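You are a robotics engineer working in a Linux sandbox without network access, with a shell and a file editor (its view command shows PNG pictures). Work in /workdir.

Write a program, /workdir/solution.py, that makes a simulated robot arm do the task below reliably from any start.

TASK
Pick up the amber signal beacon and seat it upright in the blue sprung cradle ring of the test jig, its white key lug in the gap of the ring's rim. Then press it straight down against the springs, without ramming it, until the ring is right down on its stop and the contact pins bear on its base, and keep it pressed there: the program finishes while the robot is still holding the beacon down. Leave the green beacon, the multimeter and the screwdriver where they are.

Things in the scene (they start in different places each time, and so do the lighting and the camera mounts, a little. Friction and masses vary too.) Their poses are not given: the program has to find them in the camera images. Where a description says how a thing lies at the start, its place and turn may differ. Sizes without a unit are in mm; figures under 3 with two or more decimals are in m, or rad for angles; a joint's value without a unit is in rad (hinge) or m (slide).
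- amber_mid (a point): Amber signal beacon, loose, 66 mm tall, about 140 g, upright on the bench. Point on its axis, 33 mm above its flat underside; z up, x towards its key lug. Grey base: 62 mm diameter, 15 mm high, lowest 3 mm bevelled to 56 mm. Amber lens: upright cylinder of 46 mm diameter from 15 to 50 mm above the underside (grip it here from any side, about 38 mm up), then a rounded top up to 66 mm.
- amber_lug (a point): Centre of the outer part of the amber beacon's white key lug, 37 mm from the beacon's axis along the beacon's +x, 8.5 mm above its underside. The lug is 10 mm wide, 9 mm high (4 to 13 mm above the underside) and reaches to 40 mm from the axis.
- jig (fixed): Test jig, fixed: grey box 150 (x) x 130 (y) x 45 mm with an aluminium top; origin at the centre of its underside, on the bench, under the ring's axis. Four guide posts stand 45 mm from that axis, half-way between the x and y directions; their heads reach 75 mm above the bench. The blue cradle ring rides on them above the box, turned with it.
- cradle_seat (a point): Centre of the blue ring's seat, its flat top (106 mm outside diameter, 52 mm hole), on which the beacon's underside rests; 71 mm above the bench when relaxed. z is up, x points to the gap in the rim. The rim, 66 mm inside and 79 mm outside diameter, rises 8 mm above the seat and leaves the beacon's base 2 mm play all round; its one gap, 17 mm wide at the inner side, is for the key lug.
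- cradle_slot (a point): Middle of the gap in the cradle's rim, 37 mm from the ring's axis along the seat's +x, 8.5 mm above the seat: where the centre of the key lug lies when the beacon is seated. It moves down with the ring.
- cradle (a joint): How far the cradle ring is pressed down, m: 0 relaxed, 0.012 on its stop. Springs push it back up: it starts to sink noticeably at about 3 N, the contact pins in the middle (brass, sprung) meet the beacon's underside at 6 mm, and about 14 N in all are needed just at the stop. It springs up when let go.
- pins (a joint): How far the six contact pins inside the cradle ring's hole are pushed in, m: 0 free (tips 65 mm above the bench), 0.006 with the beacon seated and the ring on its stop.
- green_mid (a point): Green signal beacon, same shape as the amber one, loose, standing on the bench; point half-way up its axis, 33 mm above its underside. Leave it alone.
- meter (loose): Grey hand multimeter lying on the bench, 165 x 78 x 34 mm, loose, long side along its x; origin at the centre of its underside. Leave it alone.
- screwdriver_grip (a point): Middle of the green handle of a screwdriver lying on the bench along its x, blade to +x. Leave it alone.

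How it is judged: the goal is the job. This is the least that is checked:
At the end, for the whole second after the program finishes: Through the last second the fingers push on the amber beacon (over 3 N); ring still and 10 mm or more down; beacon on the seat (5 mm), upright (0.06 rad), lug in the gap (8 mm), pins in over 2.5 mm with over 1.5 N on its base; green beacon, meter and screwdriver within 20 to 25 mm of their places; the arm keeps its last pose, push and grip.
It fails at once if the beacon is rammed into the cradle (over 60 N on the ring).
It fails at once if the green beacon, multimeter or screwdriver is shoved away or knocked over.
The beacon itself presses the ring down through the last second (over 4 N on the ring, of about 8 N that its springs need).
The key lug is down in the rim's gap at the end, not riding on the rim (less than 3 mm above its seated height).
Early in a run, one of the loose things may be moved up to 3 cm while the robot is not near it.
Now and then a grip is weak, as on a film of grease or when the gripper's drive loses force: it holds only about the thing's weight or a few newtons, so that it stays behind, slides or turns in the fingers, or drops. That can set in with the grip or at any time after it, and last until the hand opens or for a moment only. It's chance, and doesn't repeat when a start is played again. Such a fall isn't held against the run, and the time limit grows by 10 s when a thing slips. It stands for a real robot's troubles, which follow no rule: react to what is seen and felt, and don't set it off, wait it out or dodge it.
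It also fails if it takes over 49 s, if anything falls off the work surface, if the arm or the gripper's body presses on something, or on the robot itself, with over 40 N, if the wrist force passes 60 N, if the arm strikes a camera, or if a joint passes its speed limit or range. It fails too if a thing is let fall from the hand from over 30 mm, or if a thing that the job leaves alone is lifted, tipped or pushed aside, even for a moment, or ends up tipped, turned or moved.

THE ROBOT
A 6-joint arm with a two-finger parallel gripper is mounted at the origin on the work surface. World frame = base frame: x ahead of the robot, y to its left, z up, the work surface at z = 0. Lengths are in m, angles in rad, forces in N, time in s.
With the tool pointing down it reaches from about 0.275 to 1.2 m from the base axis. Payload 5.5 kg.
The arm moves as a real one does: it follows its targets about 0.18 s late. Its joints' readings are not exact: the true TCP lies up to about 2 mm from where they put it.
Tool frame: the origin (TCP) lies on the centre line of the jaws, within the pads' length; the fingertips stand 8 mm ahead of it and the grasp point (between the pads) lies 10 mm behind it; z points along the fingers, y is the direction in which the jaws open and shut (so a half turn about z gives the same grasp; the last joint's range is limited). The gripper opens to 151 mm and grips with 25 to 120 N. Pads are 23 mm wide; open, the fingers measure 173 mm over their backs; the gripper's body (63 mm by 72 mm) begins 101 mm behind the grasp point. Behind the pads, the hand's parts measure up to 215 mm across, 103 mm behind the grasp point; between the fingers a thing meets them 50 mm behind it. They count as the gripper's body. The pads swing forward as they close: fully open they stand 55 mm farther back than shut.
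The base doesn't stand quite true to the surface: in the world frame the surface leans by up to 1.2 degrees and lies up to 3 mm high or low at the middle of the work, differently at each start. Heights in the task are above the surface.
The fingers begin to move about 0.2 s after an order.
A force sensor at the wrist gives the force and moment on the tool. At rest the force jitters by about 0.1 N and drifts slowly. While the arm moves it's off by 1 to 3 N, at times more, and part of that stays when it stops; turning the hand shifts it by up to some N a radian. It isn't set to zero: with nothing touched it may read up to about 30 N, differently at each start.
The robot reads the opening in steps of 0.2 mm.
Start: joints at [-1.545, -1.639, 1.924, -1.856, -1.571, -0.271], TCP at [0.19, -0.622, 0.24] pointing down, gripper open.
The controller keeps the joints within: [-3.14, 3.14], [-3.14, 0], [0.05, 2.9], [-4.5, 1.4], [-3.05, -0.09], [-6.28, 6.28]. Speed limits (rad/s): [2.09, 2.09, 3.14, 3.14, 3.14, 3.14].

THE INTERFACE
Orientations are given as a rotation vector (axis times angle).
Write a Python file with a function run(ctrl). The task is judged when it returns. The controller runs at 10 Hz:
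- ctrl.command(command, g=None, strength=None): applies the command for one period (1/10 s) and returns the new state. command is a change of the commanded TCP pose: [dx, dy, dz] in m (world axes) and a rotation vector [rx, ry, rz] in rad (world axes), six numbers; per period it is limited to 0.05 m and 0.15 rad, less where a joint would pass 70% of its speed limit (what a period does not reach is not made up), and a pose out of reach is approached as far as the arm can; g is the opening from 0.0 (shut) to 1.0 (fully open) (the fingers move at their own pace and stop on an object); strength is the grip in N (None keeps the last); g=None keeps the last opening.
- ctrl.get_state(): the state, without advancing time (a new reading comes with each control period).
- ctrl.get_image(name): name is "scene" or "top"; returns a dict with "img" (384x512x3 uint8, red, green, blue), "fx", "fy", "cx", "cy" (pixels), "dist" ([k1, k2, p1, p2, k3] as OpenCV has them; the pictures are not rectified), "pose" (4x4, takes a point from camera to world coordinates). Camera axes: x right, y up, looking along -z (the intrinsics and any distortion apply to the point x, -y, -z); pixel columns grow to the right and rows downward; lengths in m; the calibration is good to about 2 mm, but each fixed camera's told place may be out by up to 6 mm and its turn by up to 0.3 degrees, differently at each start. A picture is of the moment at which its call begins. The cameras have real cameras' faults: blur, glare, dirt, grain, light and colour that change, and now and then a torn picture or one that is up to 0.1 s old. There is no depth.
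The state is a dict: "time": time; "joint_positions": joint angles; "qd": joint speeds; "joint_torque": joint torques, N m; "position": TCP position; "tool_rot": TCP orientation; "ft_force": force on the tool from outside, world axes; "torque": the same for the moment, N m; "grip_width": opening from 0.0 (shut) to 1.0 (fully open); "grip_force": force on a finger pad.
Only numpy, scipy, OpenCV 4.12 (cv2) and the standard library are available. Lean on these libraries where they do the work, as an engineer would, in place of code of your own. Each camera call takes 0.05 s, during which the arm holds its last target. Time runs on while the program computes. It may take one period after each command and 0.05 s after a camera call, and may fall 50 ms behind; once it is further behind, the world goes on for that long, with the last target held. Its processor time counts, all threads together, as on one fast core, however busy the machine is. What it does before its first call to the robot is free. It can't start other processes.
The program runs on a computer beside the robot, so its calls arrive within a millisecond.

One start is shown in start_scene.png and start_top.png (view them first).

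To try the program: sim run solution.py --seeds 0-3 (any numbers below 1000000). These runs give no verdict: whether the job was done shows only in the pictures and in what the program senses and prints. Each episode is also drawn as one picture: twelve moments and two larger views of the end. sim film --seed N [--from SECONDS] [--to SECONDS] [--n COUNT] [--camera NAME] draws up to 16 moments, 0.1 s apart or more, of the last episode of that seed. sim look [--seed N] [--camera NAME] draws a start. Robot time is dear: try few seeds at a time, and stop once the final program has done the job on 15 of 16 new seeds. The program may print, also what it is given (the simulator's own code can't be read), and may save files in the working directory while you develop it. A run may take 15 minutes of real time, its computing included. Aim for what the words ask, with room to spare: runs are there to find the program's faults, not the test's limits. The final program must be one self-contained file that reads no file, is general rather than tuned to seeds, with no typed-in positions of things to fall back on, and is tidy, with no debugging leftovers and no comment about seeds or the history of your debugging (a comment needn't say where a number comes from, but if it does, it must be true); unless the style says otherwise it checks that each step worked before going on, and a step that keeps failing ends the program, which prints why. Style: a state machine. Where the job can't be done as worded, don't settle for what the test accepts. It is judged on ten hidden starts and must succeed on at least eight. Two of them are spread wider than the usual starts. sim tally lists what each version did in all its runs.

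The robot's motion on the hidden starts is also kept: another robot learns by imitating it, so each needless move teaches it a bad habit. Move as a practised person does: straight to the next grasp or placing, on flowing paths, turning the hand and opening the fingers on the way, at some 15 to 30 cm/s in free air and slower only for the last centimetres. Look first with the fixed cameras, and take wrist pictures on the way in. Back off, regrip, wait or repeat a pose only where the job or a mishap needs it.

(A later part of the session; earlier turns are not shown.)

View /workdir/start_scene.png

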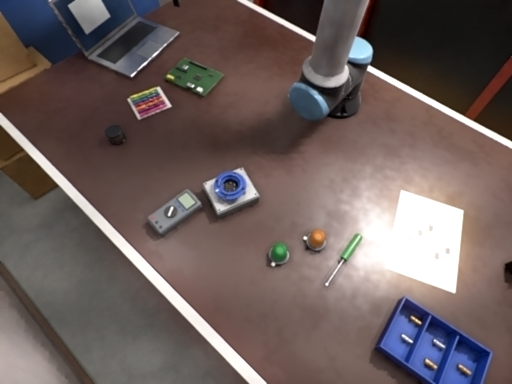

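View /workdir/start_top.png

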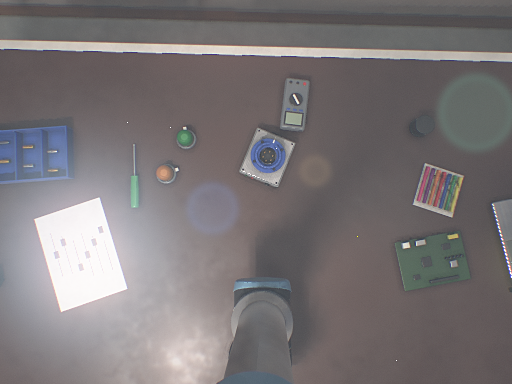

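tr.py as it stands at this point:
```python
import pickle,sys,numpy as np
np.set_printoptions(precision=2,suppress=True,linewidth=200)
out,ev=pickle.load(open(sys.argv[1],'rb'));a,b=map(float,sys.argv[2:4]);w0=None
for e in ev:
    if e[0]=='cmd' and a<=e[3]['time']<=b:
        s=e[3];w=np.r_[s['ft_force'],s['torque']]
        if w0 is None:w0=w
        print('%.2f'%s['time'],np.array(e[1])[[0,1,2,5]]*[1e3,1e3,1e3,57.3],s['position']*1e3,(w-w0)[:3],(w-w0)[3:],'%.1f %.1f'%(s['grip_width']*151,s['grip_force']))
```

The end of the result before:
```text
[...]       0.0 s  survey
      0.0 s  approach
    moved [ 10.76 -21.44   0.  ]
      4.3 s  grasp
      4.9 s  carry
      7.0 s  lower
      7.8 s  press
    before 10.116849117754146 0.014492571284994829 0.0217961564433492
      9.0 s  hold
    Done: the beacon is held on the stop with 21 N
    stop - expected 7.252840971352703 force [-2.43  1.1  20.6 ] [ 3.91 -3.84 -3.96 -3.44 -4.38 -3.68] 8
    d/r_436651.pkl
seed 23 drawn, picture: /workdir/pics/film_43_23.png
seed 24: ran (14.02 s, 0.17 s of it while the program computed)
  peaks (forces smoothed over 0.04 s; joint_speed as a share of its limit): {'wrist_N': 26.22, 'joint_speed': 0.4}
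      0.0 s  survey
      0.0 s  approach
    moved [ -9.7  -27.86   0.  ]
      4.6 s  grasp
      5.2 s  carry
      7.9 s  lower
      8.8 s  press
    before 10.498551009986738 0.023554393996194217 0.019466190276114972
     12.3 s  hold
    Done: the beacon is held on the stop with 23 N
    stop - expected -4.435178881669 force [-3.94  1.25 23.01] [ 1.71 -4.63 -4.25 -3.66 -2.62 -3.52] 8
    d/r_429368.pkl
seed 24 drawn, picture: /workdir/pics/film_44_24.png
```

```bash
cd /workdir; python3 tr.py d/r_442261.pkl 7.6 13.6| cut -c1-130; echo; python3 tr.py d/r_429368.pkl 8.5 12.9| cut -c1-130; echo; python3 tr.py d/r_440320.pkl 7.4 9.5| cut -c1-130; sim film --seed 19 --from 7.6 --to 14.6 --n 6
```

```bash
cd /workdir; python3 - <<'E'
import cv2,numpy as np
o=[]
for f in('40_19','44_24','42_22','43_23'):
    im=cv2.imread(f'pics/film_{f}.png')[675:,600:];h=cv2.cvtColor(im,cv2.COLOR_BGR2HSV)
    m=cv2.blur(cv2.inRange(h,(8,130,110),(20,255,255))[120:330,150:450].astype(np.float32),(13,13));x,y=cv2.minMaxLoc(m)[3];x+=150;y+=130
    o.append(cv2.resize(im[y-40:y+40,x-40:x+40],(480,480),interpolation=cv2.INTER_CUBIC))
cv2.imwrite('f.png',np.hstack(o))
E
```

View /workdir/f.png

```text
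7.63 [  2.66 -18.04   0.     0.4 ] [518.49  42.95 135.  ] [0. 0. 0.] [0. 0. 0.] 43.7 61.7
7.73 [  2.56 -17.38   0.     0.29] [521.2   24.19 135.02] [-0.38 -0.32 -0.46] [ 0.02  0.01 -0.  ] 43.7 61.7
7.83 [  2.47 -16.74   0.     0.18] [523.8    6.29 135.02] [-0.75 -0.79  0.32] [0.02 0.   0.  ] 43.7 61.7
7.98 [  4.64 -24.12  -0.8    0.6 ] [527.19 -16.8  134.99] [-1.28  1.18  0.14] [0.24 0.07 0.  ] 43.7 61.7
8.13 [  2.1  -11.62 -11.58  -0.29] [531.3 -39.1 133.8] [-0.04 -0.37  2.45] [-0.03 -0.03  0.  ] 43.7 61.7
8.28 [ 0.78 -1.26 -2.71 -0.13] [533.73 -53.69 126.15] [-0.85 -0.6   1.59] [-0.1  0.  -0. ] 49.2 0.0
8.43 [-0.19 -0.12 -3.5  -0.05] [535.   -59.11 121.44] [-0.68  0.14  1.38] [-0.   -0.01  0.01] 49.9 0.0
8.58 [-0.39 -0.21 -3.5  -0.03] [535.15 -60.37 117.71] [-0.56 -0.07  1.79] [ 0.03 -0.01  0.  ] 49.9 0.0
8.73 [-0.48 -0.02 -3.5  -0.02] [534.91 -60.77 114.18] [-0.57 -0.05  1.59] [0.04 0.01 0.  ] 49.9 0.0
8.88 [ 0.78  1.   -2.5  -0.36] [534.65 -60.88 110.8 ] [-0.1  -1.98  4.92] [-0.68 -0.16  0.03] 44.0 32.7
8.98 [ 0.02 -0.06 -2.2   0.  ] [535.1  -60.74 109.  ] [-3.19 -1.72  7.71] [-0.78  0.85  0.08] 42.5 63.6
9.08 [-0.09 -0.06 -2.08  0.  ] [535.23 -60.35 106.8 ] [-2.2   1.16  8.2 ] [ 0.34  0.47 -0.04] 42.5 62.5
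9.18 [-0.05  0.04 -0.6   0.  ] [535.41 -60.17 104.83] [-2.42  1.8   9.18] [ 0.63  0.54 -0.04] 42.2 66.2
9.28 [-0.06  0.06 -0.6   0.  ] [535.42 -60.14 103.51] [-3.28  2.02 11.  ] [ 0.78  0.79 -0.04] 42.2 66.4
9.38 [-0.09  0.07 -0.44  0.  ] [535.47 -60.13 102.78] [-2.93  2.07 11.92] [ 0.8   0.9  -0.04] 42.2 66.5
9.48 [-0.08  0.07 -0.4   0.  ] [535.47 -60.08 102.22] [-2.96  2.24 12.89] [ 0.76  0.9  -0.04] 42.2 66.6
9.58 [-0.08  0.08 -0.4   0.  ] [535.46 -60.07 101.81] [-2.87  2.03 13.27] [ 0.69  0.87 -0.04] 42.2 66.6
9.68 [-0.08  0.07 -0.4   0.  ] [535.45 -60.03 101.41] [-2.84  2.05 14.1 ] [ 0.6   0.82 -0.04] 42.2 66.7
9.78 [-0.07  0.07 -0.4   0.  ] [535.47 -60.03 101.12] [-2.64  1.87 14.43] [ 0.51  0.76 -0.04] 42.2 66.7
9.88 [-0.07  0.06 -0.4   0.  ] [535.44 -60.01 100.77] [-2.5   1.45 15.01] [ 0.43  0.72 -0.04] 42.2 66.8
9.98 [-0.06  0.05 -0.4   0.  ] [535.5  -59.93 100.51] [-3.04  2.26 18.61] [ 0.79  1.11 -0.05] 42.2 67.2
10.08 [-0.08  0.08 -0.4   0.  ] [535.56 -59.93 100.26] [-4.01  3.18 21.88] [ 1.08  1.49 -0.06] 42.2 67.5
10.18 [0. 0. 2. 0.] [535.57 -59.9  100.15] [-4.12  2.78 22.41] [ 0.99  1.47 -0.06] 42.2 67.7
10.28 [0. 0. 2. 0.] [535.32 -59.89 100.72] [-1.94  0.18 14.02] [-0.05  0.36 -0.04] 42.2 66.8
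10.38 [0. 0. 2. 0.] [535.25 -59.9  102.12] [-1.13 -0.46 12.54] [-0.19  0.11 -0.03] 42.2 66.6
10.48 [0. 0. 2. 0.] [535.21 -59.88 103.86] [-0.47 -0.75 10.36] [-0.42 -0.2  -0.02] 42.2 66.4
10.58 [0. 0. 2. 0.] [535.12 -59.84 105.7 ] [ 0.13 -1.27  7.72] [-0.63 -0.44 -0.  ] 42.2 66.1
10.68 [0. 0. 2. 0.] [535.03 -59.81 107.52] [ 0.6  -1.45  5.22] [-0.77 -0.6  -0.01] 42.2 65.8
10.78 [0. 0. 0. 0.] [534.87 -59.78 109.24] [ 0.66 -0.87  2.25] [-0.57 -0.55 -0.  ] 42.2 65.4
10.88 [0. 0. 0. 0.] [534.55 -59.59 109.93] [-0.34 -0.89  0.46] [-0.47 -0.18  0.  ] 42.2 65.4
10.98 [0. 0. 0. 0.] [534.38 -59.4  110.13] [-0.94  0.19  1.25] [0.04 0.02 0.  ] 56.6 0.0
11.08 [0. 0. 0. 0.] [534.35 -59.39 110.23] [-0.66  0.18  1.18] [0.04 0.01 0.01] 62.1 0.0
11.18 [0. 0. 0. 0.] [534.31 -59.39 110.24] [-0.8   0.2   1.24] [0.04 0.01 0.  ] 62.1 0.0
11.28 [ 0.    0.   -2.75  0.  ] [534.4  -59.4  110.15] [-0.74  0.25  1.8 ] [0.04 0.01 0.  ] 62.1 0.0
11.38 [ 0.    0.   -5.96  0.  ] [534.5  -59.45 108.64] [-0.57  0.48  1.54] [0.04 0.   0.01] 62.1 0.0
11.48 [ 0.    0.   -4.61  0.  ] [534.47 -59.44 104.88] [-1.03  0.22  1.67] [0.03 0.01 0.  ] 62.1 0.0
11.58 [ 0.    0.   -0.86  0.  ] [534.33 -59.4  100.54] [-0.8   0.49  1.16] [0.04 0.01 0.  ] 62.1 0.0
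11.68 [0. 0. 0. 0.] [534.28 -59.36  97.86] [-0.7   0.35  1.18] [0.05 0.02 0.01] 62.1 0.0
11.78 [0. 0. 0. 0.] [534.27 -59.38  96.7 ] [-0.28  0.31  1.24] [0.04 0.01 0.  ] 62.1 0.0
11.88 [0. 0. 0. 0.] [534.32 -59.38  96.33] [-0.01 -0.91  2.99] [-0.77 -0.38  0.  ] 47.7 1.7
11.98 [0. 0. 0. 0.] [534.83 -59.79  96.65] [ 0.59 -2.38  4.78] [-0.95 -0.51 -0.01] 43.5 62.2
12.08 [0. 0. 0. 0.] [534.82 -59.76  96.63] [ 0.75 -2.32  4.51] [-0.93 -0.5  -0.01] 43.5 62.2
12.18 [ 0.04 -0.07 -2.2   0.  ] [534.87 -59.82  96.49] [ 0.24 -2.3   5.15] [-0.86 -0.33 -0.  ] 43.5 62.2
12.28 [ 0.03 -0.07 -2.2   0.  ] [534.9  -59.86  95.39] [-0.17 -1.7   6.44] [-0.7  -0.13  0.  ] 43.5 62.3
12.38 [ 0.01 -0.05 -2.2   0.  ] [534.97 -59.94  93.67] [-1.14 -1.02  8.57] [-0.5   0.18  0.02] 43.5 62.5
12.48 [-0.01 -0.02 -0.6   0.  ] [535.03 -59.96  91.83] [-1.39 -0.9  10.63] [-0.29  0.44  0.01] 43.5 62.8
12.58 [-0.02 -0.02 -0.6   0.  ] [535.08 -59.99  90.54] [-2.09 -0.33 12.31] [-0.1   0.68  0.01] 43.5 63.0
12.68 [-0.04 -0.01 -0.6   0.  ] [535.13 -60.03  89.75] [-2.72  0.17 13.34] [0.04 0.85 0.01] 43.5 63.1
12.78 [-0.06  0.01 -0.6   0.  ] [535.12 -60.03  89.06] [-3.06  0.61 14.62] [0.15 0.94 0.02] 43.5 63.2
12.88 [-0.08  0.02 -0.6   0.  ] [535.17 -60.05  88.54] [-4.15  1.78 19.12] [ 0.61  1.5  -0.  ] 43.5 63.6
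12.98 [-0.03  0.02 -0.05  0.  ] [535.28 -60.04  88.2 ] [-5.49  3.03 23.37] [1.02 2.1  0.01] 43.5 64.2
13.08 [-0.04  0.03 -0.    0.  ] [535.32 -60.04  88.04] [-6.41  3.43 25.5 ] [ 1.15  2.37 -0.01] 43.5 64.3
13.18 [-0.05  0.03  0.02  0.  ] [535.3  -60.07  87.95] [-6.23  3.4  25.95] [ 1.13  2.41 -0.01] 43.5 64.4
13.28 [-0.05  0.03  0.03  0.  ] [535.34 -60.09  87.98] [-5.78  3.   25.32] [ 0.96  2.22 -0.03] 43.5 64.4
13.38 [-0.05  0.03  0.02  0.  ] [535.29 -60.08  87.98] [-5.57  2.94 25.21] [ 0.87  2.07 -0.03] 43.5 64.4

8.62 [-0.02  0.17 -3.5  -0.29] [ 512.82 -195.83  103.75] [0. 0. 0.] [0. 0. 0.] 44.9 20.7
8.72 [-0.01  0.05 -2.5  -0.09] [ 512.8  -195.71  101.21] [ 0.22 -0.06 -0.09] [-0.01 -0.   -0.01] 44.9 20.7
8.82 [-0.    0.02 -2.5  -0.03] [ 512.77 -195.73   98.59] [-0.35 -1.98  2.57] [-0.45  0.37  0.01] 44.9 20.7
8.93 [-0.01 -0.05 -2.2   0.  ] [ 512.8  -195.81   96.15] [-0.57 -1.85  2.23] [-0.49  0.27  0.01] 44.9 20.6
9.03 [-0.02 -0.05 -2.17  0.  ] [ 512.84 -195.85   93.83] [ 0.25 -1.94  2.16] [-0.56  0.02 -0.  ] 44.9 19.4
9.12 [ 0.   -0.05 -1.09  0.  ] [ 512.91 -195.95   91.71] [ 0.8  -1.03  2.78] [-0.41 -0.15  0.01] 44.9 18.3
9.22 [ 0.01 -0.02 -0.54  0.  ] [ 512.96 -195.94   90.13] [ 1.08 -0.86  3.1 ] [-0.19 -0.19  0.01] 44.9 18.5
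9.32 [ 0.02 -0.02 -0.4   0.  ] [ 513.01 -195.93   89.15] [ 0.77 -0.27  3.86] [-0.06 -0.2   0.01] 44.9 18.8
9.43 [ 0.01 -0.   -0.4   0.  ] [ 513.06 -195.98   88.53] [ 0.81 -0.16  4.33] [ 0.02 -0.21  0.  ] 44.9 19.0
9.53 [ 0.01  0.   -0.4   0.  ] [ 513.17 -196.     88.11] [ 1.26 -0.4   4.2 ] [-0.03 -0.45 -0.  ] 44.9 19.4
9.62 [ 0.03 -0.   -0.4   0.  ] [ 513.18 -196.04   87.69] [ 1.42 -0.49  4.18] [ 0.02 -0.4  -0.  ] 44.9 20.5
9.72 [ 0.03 -0.01 -0.4   0.  ] [ 513.17 -196.01   87.26] [ 1.13 -0.27  4.45] [ 0.07 -0.35  0.  ] 44.9 20.7
9.82 [ 0.02 -0.   -0.4   0.  ] [ 513.2  -196.02   86.86] [ 0.72 -0.06  4.88] [ 0.12 -0.3  -0.  ] 44.9 20.8
9.93 [ 0.   0.  -0.4  0. ] [ 513.2  -195.99   86.44] [0.88 0.17 4.79] [ 0.16 -0.27  0.  ] 44.9 20.9
10.03 [ 0.01  0.01 -0.4   0.  ] [ 513.25 -195.99   86.07] [0.84 0.39 5.3 ] [ 0.18 -0.25 -0.01] 44.9 21.2
10.12 [ 0.01  0.01 -0.4   0.  ] [ 513.32 -196.01   85.73] [0.64 0.31 5.91] [ 0.25 -0.15 -0.02] 44.9 21.6
10.22 [ 0.01  0.01 -0.4   0.  ] [ 513.3  -196.03   85.33] [0.31 0.38 6.45] [ 0.29 -0.1  -0.  ] 44.9 21.9
10.32 [ 0.   0.  -0.4  0. ] [ 513.36 -196.01   84.95] [0.2  0.45 6.63] [ 0.28 -0.08 -0.  ] 44.9 22.2
10.43 [ 0.    0.01 -0.4   0.  ] [ 513.35 -196.02   84.55] [0.09 0.59 6.98] [ 0.31 -0.02  0.  ] 44.9 22.5
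10.53 [-0.    0.01 -0.4   0.  ] [ 513.36 -196.08   84.19] [0.25 0.34 7.28] [ 0.25  0.03 -0.01] 44.9 22.8
10.62 [ 0.   0.  -0.4  0. ] [ 513.38 -196.07   83.8 ] [-0.33 -0.02  7.54] [ 0.13  0.03 -0.01] 44.9 23.2
10.72 [ 0.   0.  -0.4  0. ] [ 513.39 -196.14   83.46] [-0.29  0.11  7.63] [ 0.15  0.06 -0.  ] 44.9 23.3
10.82 [ 0.   0.  -0.4  0. ] [ 513.41 -196.11   83.06] [-0.23  0.18  8.27] [ 0.21  0.09 -0.  ] 44.9 20.8
10.93 [ 0.   0.  -0.4  0. ] [ 513.41 -196.09   82.66] [-0.25  0.54  8.79] [0.25 0.13 0.  ] 44.9 20.8
11.03 [-0.01  0.01 -0.4   0.  ] [ 513.42 -196.14   82.26] [-0.47  0.57  8.7 ] [0.26 0.15 0.  ] 44.9 20.7
11.12 [-0.01  0.01 -0.4   0.  ] [ 513.45 -196.14   81.94] [-0.34  0.34  9.55] [0.29 0.16 0.  ] 44.9 20.8
11.22 [-0.01  0.01 -0.4   0.  ] [ 513.5  -196.16   81.57] [-0.57  0.57 10.19] [0.3  0.17 0.01] 44.9 20.8
11.32 [-0.01  0.02 -0.4   0.  ] [ 513.51 -196.16   81.19] [-0.4   0.49  9.98] [0.34 0.2  0.  ] 44.9 20.8
11.43 [-0.01  0.01 -0.4   0.  ] [ 513.52 -196.21   80.83] [-0.36  0.3  10.44] [0.27 0.04 0.03] 44.9 20.7
11.53 [-0.    0.01 -0.4   0.  ] [ 513.56 -196.21   80.48] [-0.36  0.59 11.25] [0.32 0.08 0.01] 44.9 20.7
11.62 [-0.01  0.01 -0.4   0.  ] [ 513.56 -196.19   80.08] [-0.54  0.81 11.28] [0.38 0.   0.02] 44.9 20.8
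11.72 [-0.01  0.02 -0.4   0.  ] [ 513.58 -196.15   79.69] [-0.5   1.04 11.86] [0.44 0.06 0.02] 44.9 20.8
11.82 [-0.02  0.03 -0.4   0.  ] [ 513.61 -196.19   79.36] [ 0.01  0.85 12.03] [0.5  0.01 0.02] 44.9 20.8
11.93 [-0.    0.02 -0.4   0.  ] [ 513.62 -196.17   78.97] [ 0.03  1.04 12.56] [ 0.53 -0.05  0.02] 45.2 20.8
12.03 [-0.    0.03 -0.4   0.  ] [ 513.65 -196.1    78.58] [ 0.14  1.3  12.43] [ 0.57 -0.08  0.03] 45.2 20.8
12.12 [ 0.    0.04 -0.4   0.  ] [ 513.66 -196.13   78.2 ] [ 0.07  1.16 13.04] [ 0.61 -0.1   0.03] 45.2 20.8
12.22 [-0.    0.03 -0.4   0.  ] [ 513.69 -196.13   77.88] [-1.34  1.43 15.97] [0.66 0.34 0.04] 45.2 21.1
12.32 [-0.04  0.05 -0.4   0.  ] [ 513.76 -196.26   77.65] [-3.2   1.46 19.74] [0.75 1.02 0.03] 45.2 21.2
12.43 [-0.03  0.01 -0.03  0.  ] [ 513.85 -196.36   77.48] [-4.36  1.57 22.24] [0.71 1.38 0.01] 45.2 21.2
12.53 [-0.04  0.02  0.    0.  ] [ 513.84 -196.4    77.35] [-4.71  1.47 23.32] [0.73 1.52 0.02] 45.4 20.9
12.62 [-0.04  0.01  0.02  0.  ] [ 513.88 -196.43   77.32] [-4.5   1.1  23.16] [0.57 1.29 0.02] 45.4 20.7
12.72 [-0.04  0.01  0.01  0.  ] [ 513.85 -196.44   77.3 ] [-3.83  1.06 23.03] [0.52 1.18 0.01] 45.4 20.7

7.45 [ -1.17 -17.48   0.     2.97] [401.67 -99.01 138.28] [0. 0. 0.] [0. 0. 0.] 43.7 61.8
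7.55 [ -1.12 -16.84  -0.     1.8 ] [ 400.37 -116.99  138.25] [ 0.3  -1.11 -0.56] [ 0.02  0.01 -0.02] 43.7 61.8
7.70 [ 1.8  -1.19 -0.99  0.33] [ 398.9  -138.6   138.24] [-0.14 -1.56 -0.32] [-0.23  0.04 -0.04] 43.7 61.8
7.85 [ -0.69 -22.02  -5.2    0.46] [ 399.3  -147.53  137.2 ] [-0.1   1.83 -0.15] [ 0.41 -0.03 -0.04] 43.7 61.8
8.00 [  0.24  -1.44 -11.38   0.  ] [ 399.41 -162.94  133.08] [-0.75 -0.88  2.63] [-0.14 -0.01 -0.04] 49.2 0.0
8.15 [-0.19 -0.07 -3.5   0.  ] [ 399.3  -169.66  124.45] [ 0.28 -0.66  1.07] [-0.02 -0.01 -0.04] 49.9 0.0
8.30 [-0.49 -0.67 -3.5   0.  ] [ 399.08 -171.28  118.88] [-0.61 -0.78  1.69] [ 0.04 -0.01 -0.06] 49.9 0.0
8.45 [-0.44 -1.45 -3.5   0.  ] [ 398.73 -172.18  115.01] [-0.04 -0.8   1.64] [ 0.06 -0.01 -0.05] 49.9 0.0
8.60 [-3.2  -5.07 -3.5   0.  ] [ 398.07 -173.62  111.43] [-1.76  2.76  2.56] [ 1.14  0.44 -0.04] 44.0 35.9
8.70 [-0.96 -1.52 -2.5   0.  ] [ 396.66 -175.67  108.71] [ 0.79 10.38  6.92] [ 4.76 -0.48  0.04] 42.7 63.6
8.80 [ 0.04  0.4  -2.2   0.  ] [ 395.44 -177.39  105.99] [ 1.51 16.55 10.91] [ 7.27 -0.94  0.06] 42.7 64.0
8.90 [ 0.04  0.4  -0.6   0.  ] [ 394.81 -178.18  103.72] [ 1.77 17.72 14.07] [ 7.9  -1.01  0.06] 42.7 64.3
9.00 [ 0.05  0.4  -0.6   0.  ] [ 394.67 -178.43  102.44] [ 1.83 17.53 16.62] [ 7.78 -0.78  0.07] 42.7 64.6
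9.10 [ 0.05  0.4  -0.6   0.  ] [ 394.83 -178.35  101.82] [-1.22 22.15 28.9 ] [9.58 0.63 0.04] 42.7 65.9
9.20 [0. 0. 0. 0.] [ 395.03 -178.21  101.55] [-3.67 25.33 37.72] [10.81  1.76 -0.  ] 42.7 66.8
9.30 [0. 0. 0. 0.] [ 395.13 -178.1   101.44] [-4.95 26.96 40.95] [11.26  2.26 -0.02] 42.7 67.1
9.40 [0. 0. 0. 0.] [ 395.16 -178.14  101.43] [-5.75 27.1  42.08] [11.41  2.43 -0.02] 42.7 67.2
9.50 [0.   0.   2.75 0.  ] [ 395.14 -178.08  101.55] [-3.82 23.87 34.23] [10.11  1.61  0.01] 42.7 66.4
picture: /workdir/pics/part_4_19.png
```

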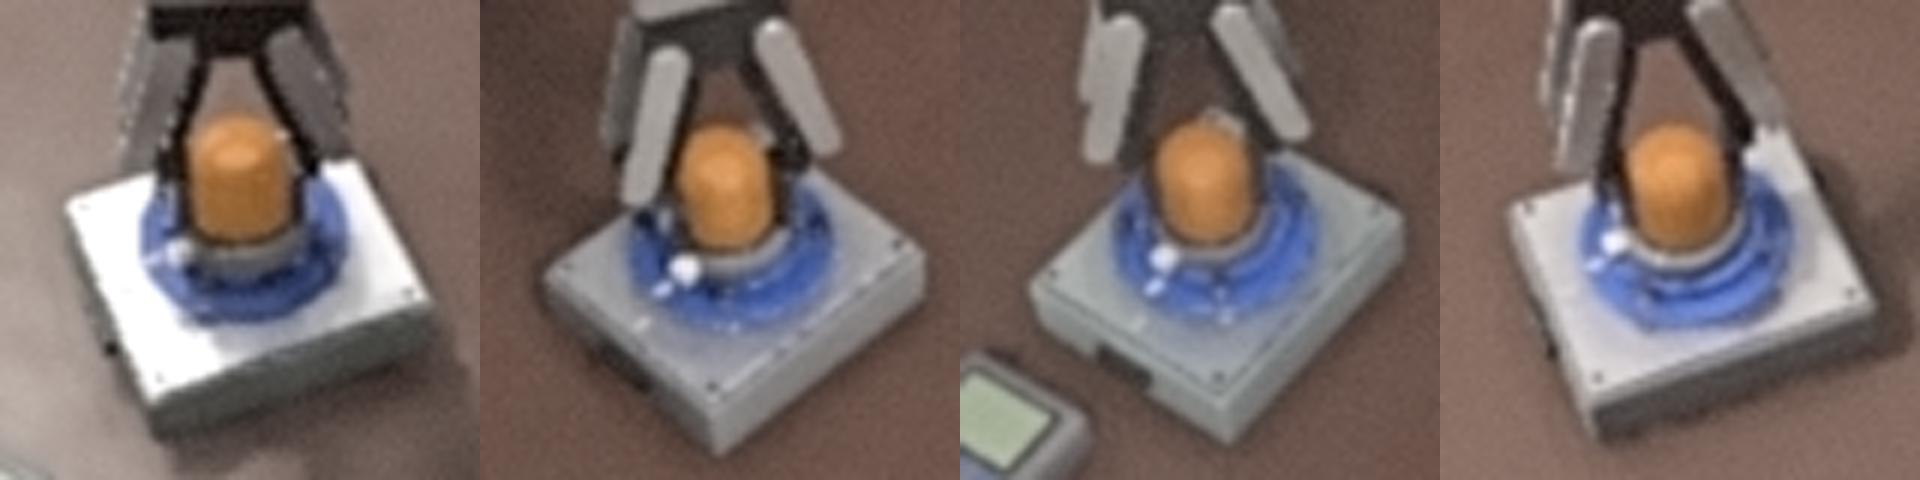

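```bash
cd /workdir; python3 - <<'E'
import pickle,glob,numpy as np
for f in sorted(glob.glob('d/r_*.pkl')):
    out,ev=pickle.load(open(f,'rb'))
    C=[e for e in ev[:out.get('n',9999)] if e[0]=='cmd']
    o=[];p=0
    for e in C:
        s=e[3]
        if abs(s['grip_force']-p)>4: o.append('%.1f:%.0fN/%.1f/z%.0f'%(s['time'],s['grip_force'],s['grip_width']*151,s['position'][2]*1e3))
        p=s['grip_force']
    print(f[4:10],*o)
E
python3 tr.py d/r_471292.pkl 8.2 9.6 | cut -c1-130
```

```text
408052 5.2:62N/43.7/z29
419967 4.9:62N/43.7/z24
422605 5.1:63N/43.5/z32
422773 5.1:62N/43.5/z27 8.3:0N/49.2/z107 8.8:63N/43.7/z94
425632 4.8:62N/43.7/z27
426148 5.3:63N/43.7/z25
429368 5.1:62N/44.0/z29 5.3:29N/44.7/z29 5.4:21N/44.9/z30
429712 4.9:63N/43.2/z31 5.6:56N/43.5/z80
433030 4.8:62N/43.7/z29 6.6:57N/43.5/z133 6.8:67N/43.0/z133
436651 4.8:63N/43.2/z33
436908 5.5:62N/43.7/z27
437311 5.3:62N/43.7/z25 5.5:29N/44.7/z25 5.7:22N/44.9/z27
438204 5.2:63N/43.7/z25
440320 5.2:61N/43.7/z24 8.0:0N/49.2/z133 8.6:36N/44.0/z111 8.7:64N/42.7/z109 16.0:0N/57.1/z40 21.4:61N/43.7/z24
440550 5.9:62N/43.7/z32
442261 5.5:62N/43.7/z28 8.3:0N/49.2/z126 8.9:33N/44.0/z111 9.0:64N/42.5/z109 11.0:0N/56.6/z110 12.0:62N/43.5/z97
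442461 5.4:63N/43.5/z26 6.7:0N/49.9/z135 11.9:62N/43.5/z26 16.8:69N/43.5/z88
443014 5.3:63N/43.2/z30
449595 5.3:62N/43.7/z27
455235 4.7:61N/43.0/z41 10.9:0N/57.1/z109 11.9:62N/43.7/z94
463110 4.6:62N/43.7/z25 9.4:0N/58.1/z96 10.2:62N/43.5/z98
471292 5.2:62N/43.5/z28 5.6:0N/49.9/z35 8.5:62N/43.5/z28 8.7:14N/45.2/z28 8.8:7N/45.2/z30 9.2:0N/20.1/z79 11.7:62N/43.5/z28
476212 5.2:61N/43.7/z26 22.3:0N/58.1/z25 27.9:62N/43.7/z26
476313 5.2:62N/43.7/z26
477208 4.8:62N/44.0/z24
8.21 [0. 0. 0. 0.] [547.51 226.87  28.29] [0. 0. 0.] [0. 0. 0.] 78.0 0.0
8.31 [0. 0. 0. 0.] [547.56 226.89  27.83] [ 0.21  0.2  -0.17] [ 0.01  0.   -0.  ] 63.6 0.0
8.41 [0. 0. 0. 0.] [547.61 226.87  27.7 ] [ 0.27  0.27 -0.24] [-0.  0.  0.] 47.7 0.0
8.51 [0. 0. 0. 0.] [548.25 226.99  28.2 ] [-0.52  0.11  8.13] [0.11 0.35 0.02] 43.5 62.3
8.61 [0. 0. 0. 0.] [548.23 226.98  28.16] [0.66 1.6  4.42] [ 0.63 -0.16 -0.03] 43.5 61.9
8.71 [0.  0.  2.8 0. ] [547.95 226.92  28.12] [-0.03  0.19 -0.66] [ 0.1  -0.06 -0.  ] 45.2 13.6
8.81 [0.   0.   8.21 0.  ] [547.49 226.86  29.53] [-0.31  0.3  -1.74] [ 0.02 -0.   -0.  ] 45.2 7.3
8.91 [ 0.    0.   13.75  0.  ] [547.32 226.83  34.71] [-0.61  0.13 -1.36] [-0.04 -0.    0.  ] 45.2 6.4
9.01 [ 0.    0.   19.25 -0.08] [547.42 226.84  44.8 ] [ 0.32 -0.49 -1.72] [-0.13 -0.02  0.01] 45.2 4.7
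9.11 [-0.45 -1.81 22.12 -2.29] [547.62 226.68  60.  ] [-0.63 -0.29  2.01] [0.29 0.07 0.01] 42.2 6.0
9.21 [-1.63 -6.63 17.91 -4.57] [547.67 225.54  78.96] [0.22 0.47 0.16] [ 0.1  -0.03  0.01] 20.1 0.0
9.31 [0.   0.   2.75 0.  ] [547.12 222.19  97.05] [-0.78 -0.12  1.33] [-0.04 -0.   -0.02] 0.2 0.0
9.41 [0.   0.   8.25 0.  ] [546.47 219.9  108.34] [-0.37  0.45 -0.06] [-0.01  0.03 -0.01] 0.0 0.0
9.51 [0.   0.   9.59 0.  ] [545.86 218.94 116.8 ] [-0.06 -0.29 -0.6 ] [ 0.02  0.03 -0.01] 14.4 0.0
```

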